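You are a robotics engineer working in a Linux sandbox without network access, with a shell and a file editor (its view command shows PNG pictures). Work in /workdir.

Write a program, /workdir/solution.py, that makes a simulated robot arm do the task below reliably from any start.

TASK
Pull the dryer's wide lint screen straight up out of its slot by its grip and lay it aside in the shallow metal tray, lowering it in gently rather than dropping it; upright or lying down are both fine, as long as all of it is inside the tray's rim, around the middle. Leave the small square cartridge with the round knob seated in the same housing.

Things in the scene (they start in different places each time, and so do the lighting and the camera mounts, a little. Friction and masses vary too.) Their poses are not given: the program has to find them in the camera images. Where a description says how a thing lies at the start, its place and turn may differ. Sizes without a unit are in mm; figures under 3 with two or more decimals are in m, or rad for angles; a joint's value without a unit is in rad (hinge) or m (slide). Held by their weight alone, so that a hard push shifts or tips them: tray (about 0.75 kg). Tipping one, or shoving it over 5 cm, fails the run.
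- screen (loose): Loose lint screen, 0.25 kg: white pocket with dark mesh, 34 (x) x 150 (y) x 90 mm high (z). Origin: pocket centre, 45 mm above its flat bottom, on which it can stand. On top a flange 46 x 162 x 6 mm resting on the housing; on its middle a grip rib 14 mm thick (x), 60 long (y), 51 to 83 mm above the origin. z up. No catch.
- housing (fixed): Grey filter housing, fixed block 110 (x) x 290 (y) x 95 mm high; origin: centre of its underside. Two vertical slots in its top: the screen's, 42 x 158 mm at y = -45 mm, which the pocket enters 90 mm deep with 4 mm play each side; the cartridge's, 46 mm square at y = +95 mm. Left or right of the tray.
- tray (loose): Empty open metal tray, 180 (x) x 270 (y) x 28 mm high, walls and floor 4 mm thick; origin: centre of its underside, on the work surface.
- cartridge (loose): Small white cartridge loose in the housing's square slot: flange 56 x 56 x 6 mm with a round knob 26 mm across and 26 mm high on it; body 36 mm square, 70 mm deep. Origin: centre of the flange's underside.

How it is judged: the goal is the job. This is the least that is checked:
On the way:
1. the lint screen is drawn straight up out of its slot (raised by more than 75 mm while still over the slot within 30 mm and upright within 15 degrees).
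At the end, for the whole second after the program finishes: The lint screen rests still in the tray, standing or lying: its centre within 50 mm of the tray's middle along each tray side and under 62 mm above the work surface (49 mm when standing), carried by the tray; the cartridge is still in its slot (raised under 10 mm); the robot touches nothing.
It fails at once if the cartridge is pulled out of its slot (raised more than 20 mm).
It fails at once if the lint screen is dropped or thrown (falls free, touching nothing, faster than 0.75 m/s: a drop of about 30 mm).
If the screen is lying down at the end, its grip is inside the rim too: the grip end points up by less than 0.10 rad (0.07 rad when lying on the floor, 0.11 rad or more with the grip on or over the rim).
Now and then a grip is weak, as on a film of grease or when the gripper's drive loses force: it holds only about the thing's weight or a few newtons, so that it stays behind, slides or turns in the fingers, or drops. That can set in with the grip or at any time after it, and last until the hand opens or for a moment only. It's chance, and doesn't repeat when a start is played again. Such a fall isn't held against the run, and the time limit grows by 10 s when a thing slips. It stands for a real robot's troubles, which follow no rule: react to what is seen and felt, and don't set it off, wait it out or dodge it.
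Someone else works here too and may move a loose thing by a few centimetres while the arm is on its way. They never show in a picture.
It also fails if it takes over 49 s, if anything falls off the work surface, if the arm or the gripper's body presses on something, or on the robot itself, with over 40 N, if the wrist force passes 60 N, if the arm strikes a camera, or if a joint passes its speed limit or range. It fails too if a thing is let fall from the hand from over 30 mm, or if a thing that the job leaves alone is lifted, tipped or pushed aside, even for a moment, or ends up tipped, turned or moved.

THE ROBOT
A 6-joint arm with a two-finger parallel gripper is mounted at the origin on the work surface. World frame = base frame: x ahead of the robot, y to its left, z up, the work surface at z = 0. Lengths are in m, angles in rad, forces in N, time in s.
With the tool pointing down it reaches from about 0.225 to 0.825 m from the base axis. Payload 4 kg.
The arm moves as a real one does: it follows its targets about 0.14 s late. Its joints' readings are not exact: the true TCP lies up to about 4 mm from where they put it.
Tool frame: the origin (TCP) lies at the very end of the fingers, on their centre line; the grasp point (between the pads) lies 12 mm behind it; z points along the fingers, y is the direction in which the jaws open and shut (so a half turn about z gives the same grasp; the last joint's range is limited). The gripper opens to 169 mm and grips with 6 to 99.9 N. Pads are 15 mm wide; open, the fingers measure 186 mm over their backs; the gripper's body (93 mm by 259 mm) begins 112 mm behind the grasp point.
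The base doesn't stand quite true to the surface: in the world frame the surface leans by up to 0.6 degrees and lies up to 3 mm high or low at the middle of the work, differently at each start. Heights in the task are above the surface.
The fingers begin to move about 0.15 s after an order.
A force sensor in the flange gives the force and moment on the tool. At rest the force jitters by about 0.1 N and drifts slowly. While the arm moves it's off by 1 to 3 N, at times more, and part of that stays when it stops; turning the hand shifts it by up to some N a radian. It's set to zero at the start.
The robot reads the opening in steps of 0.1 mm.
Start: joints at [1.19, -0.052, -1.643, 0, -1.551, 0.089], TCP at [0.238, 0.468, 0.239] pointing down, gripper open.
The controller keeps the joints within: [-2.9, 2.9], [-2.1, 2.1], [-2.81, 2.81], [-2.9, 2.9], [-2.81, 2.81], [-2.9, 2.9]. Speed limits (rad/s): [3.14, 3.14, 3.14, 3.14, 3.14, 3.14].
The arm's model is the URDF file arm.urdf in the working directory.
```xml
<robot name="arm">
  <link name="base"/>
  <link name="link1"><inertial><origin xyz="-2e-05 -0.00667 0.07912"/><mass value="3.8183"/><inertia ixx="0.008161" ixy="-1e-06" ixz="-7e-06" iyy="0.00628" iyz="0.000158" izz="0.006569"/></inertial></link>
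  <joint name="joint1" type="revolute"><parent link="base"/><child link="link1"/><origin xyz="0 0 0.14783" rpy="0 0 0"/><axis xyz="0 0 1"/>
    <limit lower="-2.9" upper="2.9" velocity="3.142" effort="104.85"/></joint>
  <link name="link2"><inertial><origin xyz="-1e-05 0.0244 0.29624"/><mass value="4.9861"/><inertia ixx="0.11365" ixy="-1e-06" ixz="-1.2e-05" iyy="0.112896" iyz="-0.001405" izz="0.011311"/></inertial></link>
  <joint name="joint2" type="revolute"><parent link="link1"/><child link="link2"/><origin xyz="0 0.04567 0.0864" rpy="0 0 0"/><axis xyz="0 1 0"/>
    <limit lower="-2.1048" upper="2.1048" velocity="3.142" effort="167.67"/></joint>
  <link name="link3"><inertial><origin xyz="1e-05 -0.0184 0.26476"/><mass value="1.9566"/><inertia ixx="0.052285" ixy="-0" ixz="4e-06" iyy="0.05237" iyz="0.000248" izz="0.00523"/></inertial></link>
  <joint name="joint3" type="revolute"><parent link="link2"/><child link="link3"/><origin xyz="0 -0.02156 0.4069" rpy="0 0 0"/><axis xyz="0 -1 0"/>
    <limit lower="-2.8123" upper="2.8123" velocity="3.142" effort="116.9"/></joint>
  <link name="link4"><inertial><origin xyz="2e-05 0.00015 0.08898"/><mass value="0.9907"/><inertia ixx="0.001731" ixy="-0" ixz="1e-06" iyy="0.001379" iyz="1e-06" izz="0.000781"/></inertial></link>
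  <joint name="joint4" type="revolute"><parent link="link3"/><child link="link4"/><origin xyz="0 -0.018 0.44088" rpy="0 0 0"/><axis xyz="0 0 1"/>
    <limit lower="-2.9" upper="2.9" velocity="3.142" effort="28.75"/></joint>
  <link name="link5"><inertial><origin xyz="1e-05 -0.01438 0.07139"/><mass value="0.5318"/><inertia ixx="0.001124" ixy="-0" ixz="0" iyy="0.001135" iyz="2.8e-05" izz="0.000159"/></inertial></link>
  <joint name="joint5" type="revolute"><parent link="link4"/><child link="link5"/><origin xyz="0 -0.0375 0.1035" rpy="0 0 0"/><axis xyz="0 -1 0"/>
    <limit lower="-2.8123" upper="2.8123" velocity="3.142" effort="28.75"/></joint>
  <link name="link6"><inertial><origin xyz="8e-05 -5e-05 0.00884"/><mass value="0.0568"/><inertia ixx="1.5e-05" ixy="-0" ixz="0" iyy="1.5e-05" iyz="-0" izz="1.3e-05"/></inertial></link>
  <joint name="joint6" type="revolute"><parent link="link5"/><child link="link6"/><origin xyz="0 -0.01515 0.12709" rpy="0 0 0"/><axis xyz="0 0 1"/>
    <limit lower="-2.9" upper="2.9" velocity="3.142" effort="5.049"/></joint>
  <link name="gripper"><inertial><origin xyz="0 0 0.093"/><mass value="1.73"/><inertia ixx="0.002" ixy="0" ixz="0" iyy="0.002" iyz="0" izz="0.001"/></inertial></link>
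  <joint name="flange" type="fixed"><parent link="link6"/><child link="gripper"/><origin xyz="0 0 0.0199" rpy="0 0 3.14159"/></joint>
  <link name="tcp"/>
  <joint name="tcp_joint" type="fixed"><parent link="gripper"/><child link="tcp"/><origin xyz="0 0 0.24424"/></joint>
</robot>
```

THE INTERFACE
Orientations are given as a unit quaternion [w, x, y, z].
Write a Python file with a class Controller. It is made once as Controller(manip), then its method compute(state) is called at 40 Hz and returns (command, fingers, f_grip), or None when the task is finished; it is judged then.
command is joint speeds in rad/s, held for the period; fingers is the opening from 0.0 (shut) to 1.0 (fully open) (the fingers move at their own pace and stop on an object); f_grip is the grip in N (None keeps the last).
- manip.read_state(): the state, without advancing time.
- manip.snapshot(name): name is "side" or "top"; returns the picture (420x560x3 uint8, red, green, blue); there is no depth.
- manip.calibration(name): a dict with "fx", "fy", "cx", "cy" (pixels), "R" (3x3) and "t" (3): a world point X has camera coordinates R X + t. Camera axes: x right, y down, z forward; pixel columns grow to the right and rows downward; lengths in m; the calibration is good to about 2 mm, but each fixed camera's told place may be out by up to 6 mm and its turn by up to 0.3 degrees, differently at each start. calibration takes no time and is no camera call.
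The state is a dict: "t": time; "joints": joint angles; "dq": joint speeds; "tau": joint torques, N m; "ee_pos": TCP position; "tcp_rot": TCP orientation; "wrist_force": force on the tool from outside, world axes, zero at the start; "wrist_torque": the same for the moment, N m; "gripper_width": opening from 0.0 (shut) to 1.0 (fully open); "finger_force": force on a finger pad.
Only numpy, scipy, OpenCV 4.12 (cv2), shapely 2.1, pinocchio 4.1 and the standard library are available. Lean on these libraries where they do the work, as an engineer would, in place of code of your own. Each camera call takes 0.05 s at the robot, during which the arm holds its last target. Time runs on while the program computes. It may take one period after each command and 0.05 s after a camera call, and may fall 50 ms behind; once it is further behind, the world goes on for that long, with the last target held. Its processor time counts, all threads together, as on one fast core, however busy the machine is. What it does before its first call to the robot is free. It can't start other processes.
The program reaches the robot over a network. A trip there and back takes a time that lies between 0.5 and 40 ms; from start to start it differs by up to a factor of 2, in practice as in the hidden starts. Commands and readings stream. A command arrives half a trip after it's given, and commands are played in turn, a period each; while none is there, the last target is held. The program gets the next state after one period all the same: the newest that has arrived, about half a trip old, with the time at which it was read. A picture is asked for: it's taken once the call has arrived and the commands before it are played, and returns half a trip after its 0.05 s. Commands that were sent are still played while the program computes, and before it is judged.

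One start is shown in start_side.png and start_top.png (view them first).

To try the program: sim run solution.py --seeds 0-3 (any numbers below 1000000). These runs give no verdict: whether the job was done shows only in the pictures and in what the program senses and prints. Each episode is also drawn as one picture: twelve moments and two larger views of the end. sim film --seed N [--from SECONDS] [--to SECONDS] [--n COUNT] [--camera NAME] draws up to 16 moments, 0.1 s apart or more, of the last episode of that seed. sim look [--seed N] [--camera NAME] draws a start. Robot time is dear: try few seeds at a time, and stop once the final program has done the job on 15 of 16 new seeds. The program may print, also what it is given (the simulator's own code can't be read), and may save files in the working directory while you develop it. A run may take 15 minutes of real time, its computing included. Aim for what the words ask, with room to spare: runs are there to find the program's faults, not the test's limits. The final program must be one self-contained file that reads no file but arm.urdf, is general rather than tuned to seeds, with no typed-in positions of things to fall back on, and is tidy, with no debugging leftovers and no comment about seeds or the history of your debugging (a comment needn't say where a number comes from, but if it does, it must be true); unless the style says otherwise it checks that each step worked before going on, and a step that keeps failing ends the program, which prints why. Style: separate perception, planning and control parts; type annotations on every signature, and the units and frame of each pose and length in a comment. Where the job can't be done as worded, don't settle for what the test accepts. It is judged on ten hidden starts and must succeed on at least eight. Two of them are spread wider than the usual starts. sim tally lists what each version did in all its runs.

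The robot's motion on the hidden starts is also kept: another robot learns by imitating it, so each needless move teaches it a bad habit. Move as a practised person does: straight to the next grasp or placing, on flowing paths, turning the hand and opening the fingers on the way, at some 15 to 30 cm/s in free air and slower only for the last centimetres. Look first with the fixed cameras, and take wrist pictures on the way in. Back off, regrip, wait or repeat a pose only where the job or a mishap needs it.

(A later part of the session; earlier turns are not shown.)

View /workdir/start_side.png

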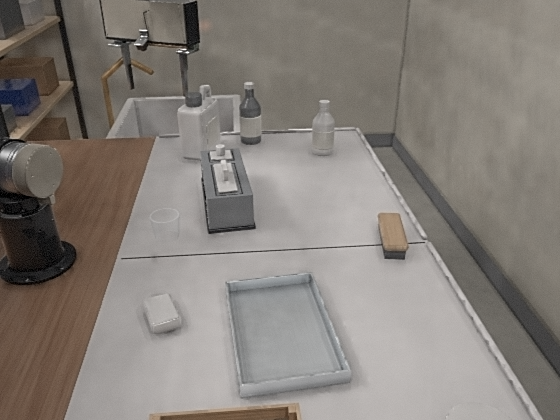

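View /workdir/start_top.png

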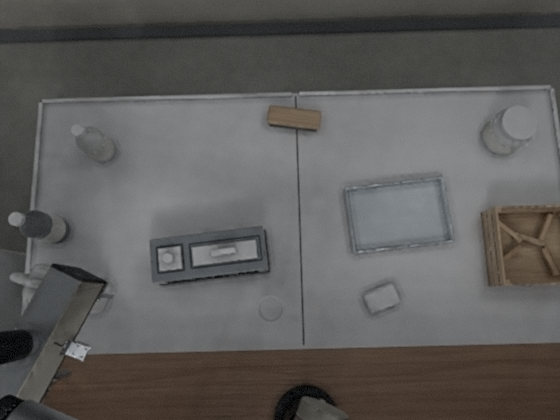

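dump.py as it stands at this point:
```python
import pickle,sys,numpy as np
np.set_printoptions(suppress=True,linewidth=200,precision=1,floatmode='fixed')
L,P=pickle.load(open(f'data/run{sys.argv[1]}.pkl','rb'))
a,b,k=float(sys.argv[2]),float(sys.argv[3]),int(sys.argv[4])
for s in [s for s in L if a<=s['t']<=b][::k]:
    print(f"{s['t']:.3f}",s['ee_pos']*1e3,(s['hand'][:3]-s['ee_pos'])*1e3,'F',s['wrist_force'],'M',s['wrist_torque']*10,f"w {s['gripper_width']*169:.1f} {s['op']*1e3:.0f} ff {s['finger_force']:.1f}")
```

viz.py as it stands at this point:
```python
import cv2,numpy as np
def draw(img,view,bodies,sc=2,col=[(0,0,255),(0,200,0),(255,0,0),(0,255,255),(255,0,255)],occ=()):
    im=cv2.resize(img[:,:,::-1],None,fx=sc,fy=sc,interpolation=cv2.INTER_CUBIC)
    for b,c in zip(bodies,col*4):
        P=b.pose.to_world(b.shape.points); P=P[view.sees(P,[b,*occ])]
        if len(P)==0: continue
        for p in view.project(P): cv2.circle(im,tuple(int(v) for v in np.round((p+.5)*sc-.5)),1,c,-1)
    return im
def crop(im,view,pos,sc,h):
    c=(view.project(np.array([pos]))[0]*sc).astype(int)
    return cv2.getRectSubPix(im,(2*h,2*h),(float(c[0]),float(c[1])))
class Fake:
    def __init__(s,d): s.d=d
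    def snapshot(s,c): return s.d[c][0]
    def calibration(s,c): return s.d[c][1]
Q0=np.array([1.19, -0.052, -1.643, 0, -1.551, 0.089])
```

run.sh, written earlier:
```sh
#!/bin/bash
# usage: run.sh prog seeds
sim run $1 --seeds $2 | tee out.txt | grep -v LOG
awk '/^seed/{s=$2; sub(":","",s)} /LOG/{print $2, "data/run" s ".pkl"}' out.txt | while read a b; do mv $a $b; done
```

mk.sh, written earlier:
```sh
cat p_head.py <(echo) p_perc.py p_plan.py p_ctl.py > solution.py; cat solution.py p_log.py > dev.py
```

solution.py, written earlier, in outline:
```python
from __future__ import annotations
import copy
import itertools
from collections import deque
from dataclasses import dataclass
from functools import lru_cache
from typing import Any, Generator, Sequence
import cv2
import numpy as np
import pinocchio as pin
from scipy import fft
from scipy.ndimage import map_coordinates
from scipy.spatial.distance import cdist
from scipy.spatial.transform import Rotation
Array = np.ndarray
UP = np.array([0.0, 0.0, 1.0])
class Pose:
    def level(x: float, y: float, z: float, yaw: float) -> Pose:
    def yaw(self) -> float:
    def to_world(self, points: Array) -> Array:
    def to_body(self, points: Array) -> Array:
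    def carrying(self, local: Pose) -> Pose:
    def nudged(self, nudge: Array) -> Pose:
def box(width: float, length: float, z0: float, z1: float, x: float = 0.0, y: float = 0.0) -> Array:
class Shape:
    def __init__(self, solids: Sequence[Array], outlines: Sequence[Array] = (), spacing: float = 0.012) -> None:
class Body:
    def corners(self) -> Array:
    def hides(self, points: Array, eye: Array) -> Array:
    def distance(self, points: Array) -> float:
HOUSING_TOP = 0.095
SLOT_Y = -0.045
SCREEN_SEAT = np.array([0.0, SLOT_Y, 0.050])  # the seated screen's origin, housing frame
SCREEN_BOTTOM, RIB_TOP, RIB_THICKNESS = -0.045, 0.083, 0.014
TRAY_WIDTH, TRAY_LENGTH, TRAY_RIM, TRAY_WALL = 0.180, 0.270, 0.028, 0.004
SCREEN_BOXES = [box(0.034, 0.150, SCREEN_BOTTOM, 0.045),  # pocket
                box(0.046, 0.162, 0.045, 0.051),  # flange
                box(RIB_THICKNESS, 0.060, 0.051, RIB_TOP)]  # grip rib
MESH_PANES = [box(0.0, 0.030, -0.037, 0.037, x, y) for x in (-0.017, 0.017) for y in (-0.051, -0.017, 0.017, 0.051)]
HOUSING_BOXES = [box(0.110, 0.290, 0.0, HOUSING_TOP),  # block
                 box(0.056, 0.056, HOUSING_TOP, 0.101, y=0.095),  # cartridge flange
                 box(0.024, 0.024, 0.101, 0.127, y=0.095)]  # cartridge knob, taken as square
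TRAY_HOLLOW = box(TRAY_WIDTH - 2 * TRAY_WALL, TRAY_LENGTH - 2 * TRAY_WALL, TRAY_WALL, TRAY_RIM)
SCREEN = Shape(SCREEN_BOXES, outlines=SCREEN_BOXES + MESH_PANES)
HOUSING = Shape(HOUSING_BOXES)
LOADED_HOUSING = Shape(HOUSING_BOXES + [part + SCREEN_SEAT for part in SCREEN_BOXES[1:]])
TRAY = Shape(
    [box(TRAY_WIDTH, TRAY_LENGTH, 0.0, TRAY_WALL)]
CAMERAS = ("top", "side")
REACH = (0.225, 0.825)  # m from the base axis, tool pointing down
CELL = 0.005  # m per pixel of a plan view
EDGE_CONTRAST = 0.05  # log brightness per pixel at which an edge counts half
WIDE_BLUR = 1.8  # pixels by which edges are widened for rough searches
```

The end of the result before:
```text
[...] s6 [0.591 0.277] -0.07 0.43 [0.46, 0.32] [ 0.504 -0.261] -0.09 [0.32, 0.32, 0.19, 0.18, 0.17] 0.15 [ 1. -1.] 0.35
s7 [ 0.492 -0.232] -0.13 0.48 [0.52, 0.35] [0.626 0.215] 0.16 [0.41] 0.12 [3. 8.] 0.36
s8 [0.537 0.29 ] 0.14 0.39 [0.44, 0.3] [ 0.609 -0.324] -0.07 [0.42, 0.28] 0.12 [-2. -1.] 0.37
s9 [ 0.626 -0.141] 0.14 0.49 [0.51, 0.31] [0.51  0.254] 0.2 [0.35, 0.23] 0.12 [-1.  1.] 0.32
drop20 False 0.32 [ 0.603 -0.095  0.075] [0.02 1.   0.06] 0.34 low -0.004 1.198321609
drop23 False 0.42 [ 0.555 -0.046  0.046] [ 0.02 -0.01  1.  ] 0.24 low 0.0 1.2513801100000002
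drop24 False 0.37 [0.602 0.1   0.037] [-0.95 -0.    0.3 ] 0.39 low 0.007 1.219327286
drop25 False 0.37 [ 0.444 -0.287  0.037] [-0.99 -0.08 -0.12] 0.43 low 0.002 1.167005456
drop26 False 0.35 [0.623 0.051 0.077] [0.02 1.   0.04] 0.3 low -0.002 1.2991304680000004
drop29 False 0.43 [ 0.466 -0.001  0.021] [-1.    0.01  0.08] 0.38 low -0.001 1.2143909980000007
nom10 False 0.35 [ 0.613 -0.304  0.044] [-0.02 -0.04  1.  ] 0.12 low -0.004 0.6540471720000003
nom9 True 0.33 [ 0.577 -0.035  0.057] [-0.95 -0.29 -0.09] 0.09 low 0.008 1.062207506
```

```bash
cd /workdir; cat >> p_log.py <<'E'
def _wrap(name,fmt):
    f=globals()[name]
    def g(*a,**k):
        r=f(*a,**k); t=fmt(a,r)
        if t: print('  .',t)
        return r
    globals()[name]=g
_wrap('fit_level',lambda a,r: (a[1].shape is SCREEN or a[3]>.05) and f"{'screen' if a[1].shape is SCREEN else 'tray'} {len(a[0])}v d={((r.pose.pos-a[1].pose.pos)*1e3)[:2].round()} sc={r.score:.2f}")
_wrap('rests_in_tray',lambda a,r:f"rests {r} {(a[1].to_body(a[0].pos)*1e3).round()} up={a[0].rot[2].round(2)}")
_wrap('plan_transfer',lambda a,r: r and f"plan w={r.grasp.width} o={r.grasp.opening:.3f} pick={r.pick.round(3).tolist()} place={r.place.round(3).tolist()}")
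_rel=_Base._release
def _r2(s,g):
    print(f"  . release t={s.state['t']:.2f} z={s.hand[2]*1e3:.1f}"); yield from _rel(s,g)
_Base._release=_r2
E
bash mk.sh; ./run.sh dev.py 9; ./run.sh dev.py 21-22;  ./run.sh dev.py 27-28
```

```text
seed 9: ran (11.64 s, 0.2 s of it while the program computed)
  peaks (forces smoothed over 0.04 s; joint_speed as a share of its limit): {'wrist_N': 7.2, 'joint_speed': 0.27}; upsets: ['tray was moved 22 mm at 7.7 s']
  printed:
      . plan w=0.014 o=0.050 pick=[0.632, -0.186, 0.11, 0.0, 0.0, 1.707] place=[0.51, 0.254, 0.109, 0.0, 0.0, 1.77]
      . tray 1v d=[-21. -10.] sc=0.29
      . tray 2v d=[-18. -30.] sc=0.30
      . release t=9.32 z=110.4
      . tray 2v d=[-1.  0.] sc=0.25
      . screen 2v d=[1. 1.] sc=0.29
      . rests True [ 2.  1. 49.] up=[0. 0. 1.]
    Done: the screen rests in the tray.
seed 9 drawn, picture: /workdir/pics/film_25_9.png
1 run
seed 21: ran (10.2 s, 0.22 s of it while the program computed)
  peaks (forces smoothed over 0.04 s; joint_speed as a share of its limit): {'wrist_N': 7.01, 'joint_speed': 0.23}
  printed:
      . plan w=0.014 o=0.050 pick=[0.584, 0.139, 0.11, 0.0, 0.0, 1.365] place=[0.44, -0.293, 0.109, 0.0, 0.0, 1.371]
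      . tray 1v d=[-6.  3.] sc=0.35
      . release t=7.87 z=114.1
      . tray 2v d=[-7.  2.] sc=0.39
      . screen 2v d=[-1.  3.] sc=0.26
      . rests True [ 6.  2. 49.] up=[0. 0. 1.]
    Done: the screen rests in the tray.
seed 22: ran (13.82 s, 0.12 s of it while the program computed)
  peaks (forces smoothed over 0.04 s; joint_speed as a share of its limit): {'wrist_N': 12.33, 'joint_speed': 0.26}
  printed:
      . plan w=0.014 o=0.050 pick=[0.646, -0.122, 0.11, 0.0, 0.0, 1.645] place=[0.608, 0.3, 0.109, 0.0, 0.0, 1.728]
    Looking again: the screen slipped out of the fingers.
      . plan w=0.014 o=0.050 pick=[0.646, -0.122, 0.11, 0.0, 0.0, 1.645] place=[0.608, 0.3, 0.109, 0.0, 0.0, 1.728]
      . tray 1v d=[-1.  5.] sc=0.27
      . release t=11.55 z=109.8
      . tray 2v d=[-1.  2.] sc=0.38
      . screen 2v d=[-1. -2.] sc=0.30
      . rests True [-1. -4. 49.] up=[0. 0. 1.]
    Done: the screen rests in the tray.
seed 21 drawn, picture: /workdir/pics/film_27_21.png
seed 22 drawn, picture: /workdir/pics/film_27_22.png
2 run
seed 27: ran (11.67 s, 0.16 s of it while the program computed)
  peaks (forces smoothed over 0.04 s; joint_speed as a share of its limit): {'wrist_N': 7.6, 'joint_speed': 0.24}; upsets: ['tray was moved 32 mm at 7.2 s']
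  printed:
      . plan w=0.014 o=0.050 pick=[0.677, -0.172, 0.11, 0.0, 0.0, 1.483] place=[0.571, 0.321, 0.109, 0.0, 0.0, 1.421]
      . tray 1v d=[-25.  20.] sc=0.39
      . tray 2v d=[-26.  18.] sc=0.36
      . release t=9.40 z=112.0
      . tray 2v d=[0. 1.] sc=0.41
      . screen 2v d=[1. 1.] sc=0.23
      . rests True [ 1.  0. 49.] up=[0. 0. 1.]
    Done: the screen rests in the tray.
seed 28: ran (9.88 s, 0.18 s of it while the program computed)
  peaks (forces smoothed over 0.04 s; joint_speed as a share of its limit): {'wrist_N': 5.82, 'joint_speed': 0.26}
  printed:
      . plan w=0.014 o=0.050 pick=[0.59, 0.212, 0.11, 0.0, 0.0, 1.344] place=[0.599, -0.134, 0.109, 0.0, 0.0, 1.79]
      . tray 1v d=[-15.  -3.] sc=0.28
      . tray 2v d=[0. 0.] sc=0.33
      . release t=7.57 z=110.3
      . tray 2v d=[ 0. -1.] sc=0.37
      . screen 2v d=[-4. -2.] sc=0.41
      . rests True [-4. -0. 49.] up=[0. 0. 1.]
    Done: the screen rests in the tray.
seed 27 drawn, picture: /workdir/pics/film_29_27.png
seed 28 drawn, picture: /workdir/pics/film_29_28.png
2 run
```

View /workdir/pics/film_27_22.png

```bash
cd /workdir; python dump.py 22 3.9 7.9 2; python - <<'E'
import pickle
from solution import *
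from viz import *
K=Kinematics(); T=[]
for f in ['run9','run22','run28']:
    L,Pi=pickle.load(open(f'data/{f}.pkl','rb'))
    m=Fake({p[1]:p[2:4] for p in Pi[:2]}); P=Perception(m); h,t=P.survey(K.bodies(Q0,.169))
    for c,v in zip(CAMERAS,P.first_views): T.append(crop(draw(m.d[c][0],v,[Body(TRAY,t.pose)],3),v,t.pose.pos,3,230))
    m.d={p[1]:p[2:4] for p in Pi[-2:]}; V=P.look(); arm=K.bodies(Pi[-1][4]['joints'],Pi[-1][4]['gripper_width']*.169)
    t2=P.follow_tray(V,t.pose,arm+[Body(HOUSING,h.pose)])
    for c,v in zip(CAMERAS,V): T.append(crop(draw(m.d[c][0],v,[Body(TRAY,t2.pose)],3,occ=arm),v,t.pose.pos,3,230))
cv2.imwrite('z.png',np.vstack([np.hstack(T[i:i+4]) for i in range(0,len(T),4)]))
E
```

View /workdir/z.png

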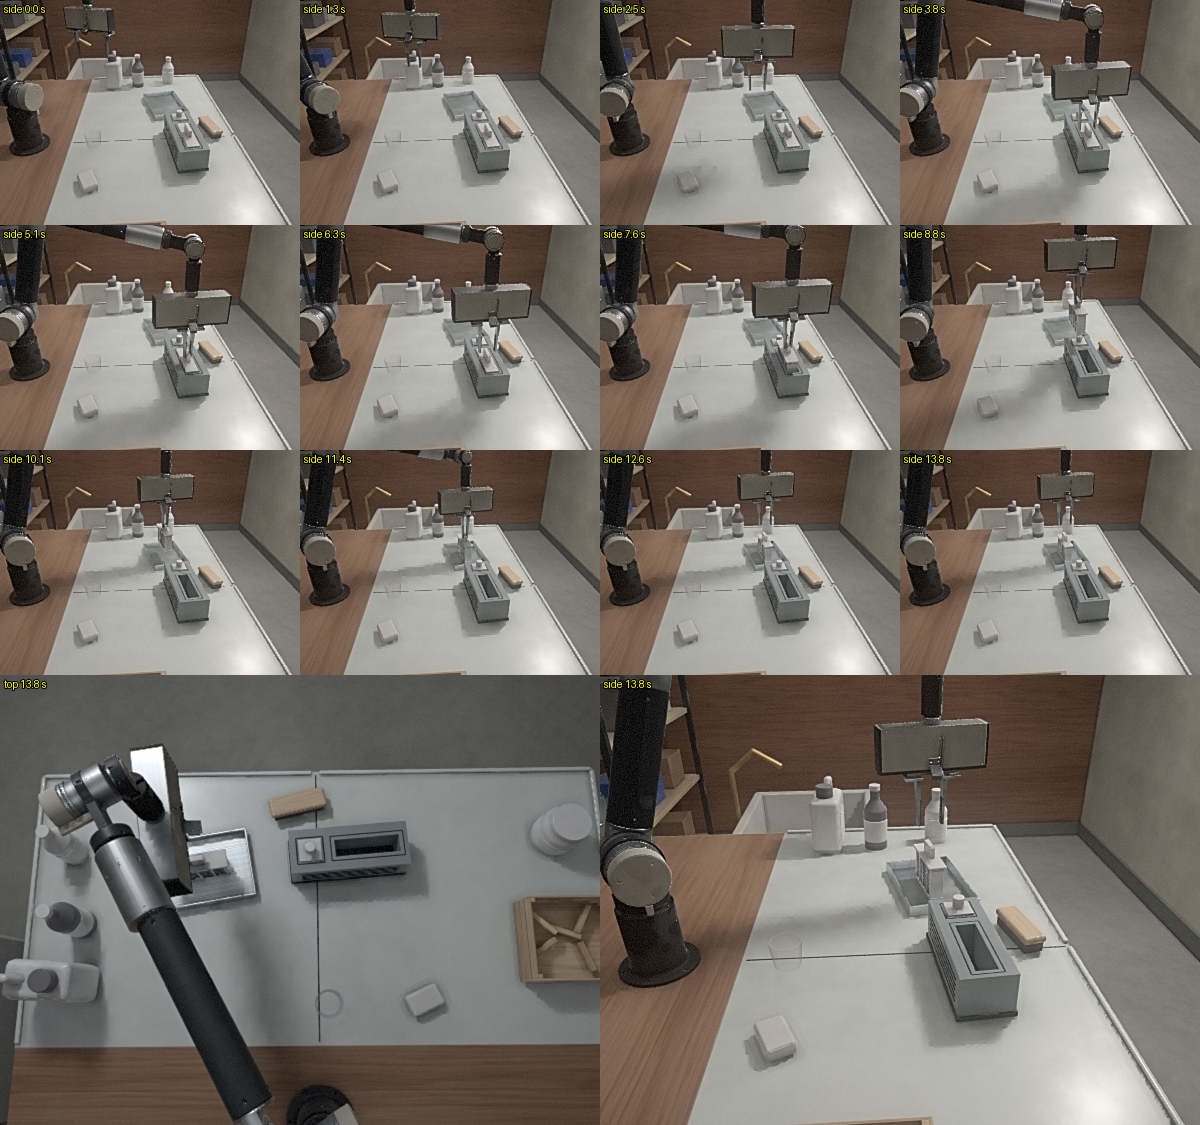

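```text
3.908 [ 645.2 -125.2  120.9] [  0.5   2.8 -10.0] F [ 1.4 -0.6  0.2] M [-0.3 -0.3  0.1] w 50.0 50 ff 0.0
3.958 [ 645.3 -125.2  118.3] [ 0.4  2.8 -8.3] F [ 1.2 -0.6  0.8] M [-0.2 -0.1  0.0] w 50.0 50 ff 0.0
4.008 [ 645.3 -125.1  115.8] [ 0.4  2.7 -5.8] F [ 1.0 -1.1  0.8] M [-0.1  0.0  0.2] w 50.0 0 ff 0.0
4.058 [ 645.3 -125.0  113.9] [ 0.4  2.6 -3.9] F [ 1.1 -0.7  0.1] M [ 0.1  0.0 -0.0] w 50.0 0 ff 0.0
4.108 [ 645.3 -124.9  112.7] [ 0.4  2.5 -2.7] F [ 1.3 -1.0  0.4] M [0.0 0.0 0.0] w 50.0 0 ff 0.0
4.158 [ 645.4 -124.9  112.2] [ 0.3  2.4 -2.2] F [ 1.0 -1.0  0.9] M [-0.0  0.2 -0.0] w 49.1 0 ff 0.0
4.208 [ 645.5 -124.8  112.0] [ 0.2  2.3 -2.0] F [ 1.2 -1.2  1.0] M [-0.1  0.1  0.0] w 41.4 0 ff 0.0
4.258 [ 645.6 -124.8  112.0] [ 0.1  2.4 -2.0] F [ 1.2 -1.2  1.0] M [0.0 0.1 0.1] w 30.5 0 ff 0.0
4.308 [ 648.1 -125.0  112.2] [-2.2  2.5 -2.2] F [ 6.7 -1.4  7.2] M [  0.3 -16.7   0.1] w 18.6 0 ff 3.5
4.358 [ 648.4 -124.7  112.1] [-2.2  2.2 -2.1] F [ 3.9 -2.9  3.2] M [-4.3 -0.8 -0.6] w 13.9 0 ff 12.0
4.408 [ 648.3 -124.7  112.2] [-2.0  2.3 -2.2] F [ 5.0 -1.0  3.8] M [ 1.3 -8.5  0.2] w 13.9 0 ff 12.0
4.458 [ 648.3 -124.7  112.2] [-2.0  2.3 -2.2] F [ 4.8 -1.8  4.0] M [-1.2 -9.1  0.2] w 13.9 0 ff 12.0
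4.508 [ 648.3 -124.7  112.2] [-1.7  2.3 -2.2] F [ 5.9 -1.9  4.6] M [ -2.3 -11.8  -0.1] w 13.9 0 ff 12.0
4.558 [ 647.6 -124.5  111.8] [-0.8  2.1 -1.8] F [ 3.9 -1.2  0.6] M [ 0.2 -9.2  0.3] w 13.9 0 ff 12.0
4.608 [ 647.3 -124.0  111.4] [-0.4  1.6 -1.4] F [ 5.1 -1.6  0.5] M [ -0.8 -12.1   0.3] w 13.9 0 ff 12.0
4.658 [ 647.2 -123.3  111.1] [-0.1  0.9 -1.1] F [5.4 0.4 1.1] M [  0.6 -12.2   0.2] w 13.9 0 ff 12.0
4.708 [ 647.2 -123.3  111.0] [ 0.2  0.9 -1.0] F [ 5.8 -0.6  1.0] M [  1.1 -12.7   0.1] w 13.9 0 ff 12.0
4.758 [ 647.2 -123.3  111.0] [ 0.4  0.9 -1.0] F [ 5.3 -0.6  0.7] M [  0.6 -12.3   0.2] w 13.9 0 ff 12.0
4.808 [ 647.3 -123.3  111.0] [ 0.6  1.0 -1.0] F [ 5.1 -0.3  0.3] M [  0.8 -11.8   0.1] w 13.9 0 ff 12.0
4.858 [ 647.3 -123.3  110.9] [ 0.8  1.0 -0.9] F [ 5.0 -0.1  0.2] M [  1.2 -11.0   0.1] w 13.9 0 ff 12.0
4.908 [ 647.3 -123.3  110.9] [ 1.0  1.0 -0.9] F [ 4.7  0.3 -0.3] M [  2.0 -10.2   0.1] w 13.9 0 ff 12.0
4.958 [ 647.3 -123.3  110.9] [ 1.0  1.0 -0.4] F [ 4.3  0.6 -0.3] M [ 2.7 -9.1  0.1] w 13.9 0 ff 12.0
5.008 [ 647.3 -123.3  110.9] [1.0 1.0 1.6] F [ 4.2  0.6 -0.6] M [ 3.7 -8.3 -0.1] w 13.8 0 ff 25.0
5.058 [ 647.3 -123.4  111.0] [1.0 1.1 6.0] F [ 4.2  0.5 -2.3] M [ 2.5 -8.6 -0.1] w 13.8 0 ff 25.0
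5.108 [ 647.3 -123.7  111.7] [ 1.0  1.5 12.0] F [ 4.1 -0.5 -3.1] M [ 0.7 -9.5  0.1] w 13.8 0 ff 25.0
5.158 [ 647.3 -124.0  113.5] [ 1.0  1.7 17.8] F [ 4.3 -0.4 -3.2] M [ 0.8 -9.9 -0.1] w 13.8 0 ff 25.0
5.208 [ 647.2 -124.1  116.8] [ 1.1  1.9 22.0] F [ 4.4 -0.8 -4.1] M [  0.3 -10.3   0.3] w 13.8 0 ff 25.0
5.258 [ 646.9 -124.3  122.3] [ 1.4  2.0 24.0] F [ 3.1 -0.7 -2.9] M [ 0.2 -6.3  0.2] w 13.6 0 ff 25.0
5.308 [ 646.5 -124.4  129.2] [ 1.8  2.1 24.5] F [ 1.8 -0.6 -2.8] M [-0.1 -2.8  0.1] w 12.8 0 ff 24.6
5.358 [ 646.3 -124.5  137.1] [ 2.0  2.3 22.5] F [ 1.5 -1.2 -0.4] M [-0.2 -0.1 -0.0] w 4.4 50 ff 0.0
5.408 [ 646.3 -124.7  145.1] [ 2.0  2.5 18.3] F [ 1.1 -1.5  0.3] M [-0.3 -0.1 -0.0] w 1.6 50 ff 0.0
5.458 [ 646.6 -125.0  152.7] [ 1.7  2.7 12.3] F [ 1.2 -1.1  1.1] M [-0.3  0.0  0.1] w 0.6 50 ff 0.0
5.508 [ 647.1 -125.3  158.9] [1.2 3.0 6.1] F [ 1.2 -0.8  1.5] M [-0.3 -0.3 -0.0] w 1.4 50 ff 0.0
5.558 [ 647.4 -125.6  163.2] [0.9 3.3 1.8] F [ 1.4 -1.4  1.4] M [-0.4 -0.4  0.2] w 9.1 50 ff 0.0
5.608 [ 647.5 -125.9  165.5] [ 0.8  3.6 -0.5] F [ 0.9 -1.3  1.6] M [-0.1 -0.1  0.1] w 19.9 50 ff 0.0
5.783 [ 647.1 -126.6  166.6] [ 1.1  4.3 -2.7] F [ 1.0 -1.0  0.1] M [-0.2 -0.2  0.1] w 48.5 50 ff 0.0
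5.833 [ 647.0 -126.3  166.6] [ 0.9  4.0 -6.1] F [ 1.1 -1.3 -0.2] M [-0.3 -0.2  0.1] w 49.5 50 ff 0.0
5.883 [ 647.0 -126.0  166.6] [  0.3   3.6 -11.7] F [ 1.0 -1.4 -0.1] M [-0.3 -0.3  0.2] w 49.8 50 ff 0.0
5.933 [ 647.6 -125.8  166.3] [ -1.0   3.4 -18.9] F [ 1.2 -0.7  2.0] M [ 0.1 -0.1 -0.0] w 50.0 50 ff 0.0
5.983 [ 648.6 -125.7  163.8] [ -2.5   3.3 -22.5] F [ 0.6 -1.4  2.1] M [-0.2  0.0  0.4] w 50.0 50 ff 0.0
6.033 [ 649.3 -125.6  159.0] [ -3.4   3.2 -21.6] F [ 1.7 -0.9  1.3] M [-0.0 -0.8 -0.0] w 50.0 50 ff 0.0
6.083 [ 648.4 -125.4  153.4] [ -2.6   2.9 -18.6] F [ 0.6 -0.6  0.7] M [-0.1  0.1  0.1] w 50.0 50 ff 0.0
6.133 [ 646.8 -125.1  148.0] [ -1.1   2.6 -15.6] F [ 0.9 -1.3 -0.2] M [-0.1 -0.0  0.2] w 50.0 50 ff 0.0
6.183 [ 645.5 -124.9  143.4] [  0.2   2.4 -13.5] F [ 0.5 -0.4 -0.1] M [0.1 0.7 0.1] w 50.0 50 ff 0.0
6.233 [ 645.5 -124.8  139.7] [  0.2   2.3 -12.4] F [ 0.7 -1.1  0.1] M [-0.0  0.2  0.3] w 50.0 50 ff 0.0
6.283 [ 645.5 -124.8  136.6] [  0.2   2.3 -11.7] F [ 0.9 -1.0  0.8] M [-0.0  0.0  0.2] w 50.0 50 ff 0.0
6.333 [ 645.6 -124.7  133.7] [  0.1   2.3 -11.3] F [ 1.5 -0.9  0.9] M [ 0.0  0.1 -0.3] w 50.0 50 ff 0.0
6.383 [ 645.6 -124.7  130.9] [  0.1   2.2 -11.0] F [ 0.8 -0.9  0.0] M [ 0.1 -0.0  0.0] w 50.0 50 ff 0.0
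6.433 [ 645.6 -124.7  128.1] [  0.1   2.2 -10.8] F [ 0.5 -0.8  0.6] M [0.1 0.1 0.0] w 50.0 50 ff 0.0
6.483 [ 645.6 -124.7  125.4] [  0.1   2.2 -10.5] F [ 0.5 -0.4  0.1] M [-0.2  0.1  0.0] w 50.0 50 ff 0.0
6.533 [ 645.7 -124.7  122.8] [  0.0   2.2 -10.4] F [ 0.8 -1.2  0.4] M [-0.2  0.1  0.2] w 50.0 50 ff 0.0
6.583 [ 645.7 -124.7  120.1] [ 0.0  2.2 -9.6] F [ 0.7 -1.3  0.5] M [-0.1  0.2  0.3] w 50.0 50 ff 0.0
6.633 [ 645.6 -124.7  117.5] [ 0.0  2.2 -7.5] F [ 1.3 -1.5  0.6] M [-0.1 -0.1  0.1] w 50.0 50 ff 0.0
6.683 [ 645.6 -124.7  115.1] [ 0.1  2.2 -5.1] F [ 0.7 -1.1  0.8] M [0.1 0.2 0.2] w 50.0 0 ff 0.0
6.733 [ 645.5 -124.7  113.4] [ 0.2  2.2 -3.4] F [ 1.3 -0.7  0.0] M [-0.0  0.0 -0.0] w 50.0 0 ff 0.0
6.783 [ 645.5 -124.7  112.4] [ 0.2  2.2 -2.4] F [ 0.8 -1.1 -0.0] M [-0.1  0.1  0.1] w 50.0 0 ff 0.0
6.833 [ 645.5 -124.7  112.1] [ 0.2  2.2 -2.1] F [ 1.7 -1.2  0.2] M [-0.3 -0.2 -0.1] w 49.1 0 ff 0.0
6.883 [ 645.6 -124.7  112.0] [ 0.1  2.2 -2.0] F [ 1.5 -1.1  0.2] M [-0.3 -0.1  0.0] w 41.4 0 ff 0.0
6.933 [ 645.7 -124.7  112.0] [ 0.0  2.2 -2.0] F [ 1.5 -1.2  0.4] M [-0.1 -0.2  0.1] w 30.5 0 ff 0.0
6.983 [ 645.7 -124.7  112.0] [-0.0  2.2 -2.0] F [ 1.5 -0.9  0.3] M [-0.0 -0.1 -0.0] w 18.5 0 ff 0.0
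7.033 [ 647.8 -124.9  112.0] [-1.7  2.4 -2.0] F [ 3.3 -1.4 -0.5] M [-2.1 -2.3 -0.1] w 13.9 0 ff 12.0
7.083 [ 647.8 -124.9  112.0] [-1.7  2.5 -1.5] F [ 1.9 -0.8  1.0] M [ 0.5 -1.7 -0.1] w 13.9 0 ff 12.0
7.133 [ 647.8 -124.9  112.0] [-1.7  2.4  0.5] F [ 2.7 -1.1  2.2] M [-0.4 -3.8  0.0] w 13.8 0 ff 25.0
7.183 [ 647.8 -124.9  112.0] [-1.7  2.4  5.0] F [ 4.3 -1.3  2.2] M [-1.5 -8.3  0.0] w 13.8 0 ff 25.0
7.233 [ 647.3 -124.8  112.1] [-1.3  2.4 11.7] F [ 6.7 -2.2 -2.3] M [ -2.7 -13.3   0.2] w 13.8 0 ff 25.0
7.283 [ 647.1 -124.7  112.7] [-1.1  2.3 18.6] F [  8.6  -1.7 -10.4] M [ -1.0 -23.0   0.2] w 13.8 0 ff 25.0
7.333 [ 647.1 -124.2  115.1] [-1.0  1.7 23.6] F [ 8.9 -2.1 -8.6] M [ -2.5 -23.4   0.2] w 13.8 0 ff 25.0
7.383 [ 647.0 -123.2  119.5] [-0.9  0.8 26.8] F [ 8.7 -1.4 -9.4] M [ -2.2 -22.8   0.1] w 13.8 0 ff 25.0
7.433 [ 646.9 -122.5  125.5] [-0.8  0.1 28.2] F [  7.5   0.0 -10.0] M [  2.0 -22.2   0.1] w 13.8 0 ff 25.1
7.483 [ 646.8 -122.5  132.5] [-0.8  0.1 28.7] F [ 7.1 -1.0 -8.1] M [  0.7 -20.6   0.3] w 13.8 0 ff 25.1
7.533 [ 646.8 -122.6  139.8] [-0.7  0.1 28.9] F [ 5.7 -0.8 -6.7] M [  0.8 -19.2   0.3] w 13.8 0 ff 25.1
7.583 [ 646.7 -122.5  147.3] [-0.6  0.1 29.0] F [ 6.0 -0.1 -7.3] M [  0.9 -18.5   0.2] w 13.8 0 ff 25.1
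7.633 [ 646.6 -122.5  154.8] [-0.5  0.1 29.0] F [ 6.0  0.2 -6.7] M [  0.9 -17.7  -0.0] w 13.8 0 ff 25.1
7.683 [ 646.5 -122.6  162.3] [-0.5  0.1 29.0] F [ 5.7 -1.1 -6.6] M [  0.7 -17.1   0.2] w 13.8 0 ff 25.1
7.733 [ 646.4 -122.5  169.8] [-0.4  0.1 28.9] F [ 6.1  0.4 -6.9] M [  0.9 -16.9  -0.0] w 13.8 0 ff 25.1
7.783 [ 646.2 -122.5  177.7] [-0.2  0.1 29.3] F [ 5.3 -0.6 -6.6] M [  0.8 -16.7   0.1] w 13.9 0 ff 25.1
7.833 [ 646.1 -122.5  186.2] [-0.1  0.1 31.5] F [ 5.8  0.2 -6.0] M [  0.6 -16.2  -0.1] w 13.9 0 ff 25.1
7.883 [ 646.0 -122.5  195.0] [ 0.0  0.5 33.6] F [ 4.9 -0.8 -5.9] M [  1.0 -15.2   0.1] w 13.9 0 ff 25.1
```

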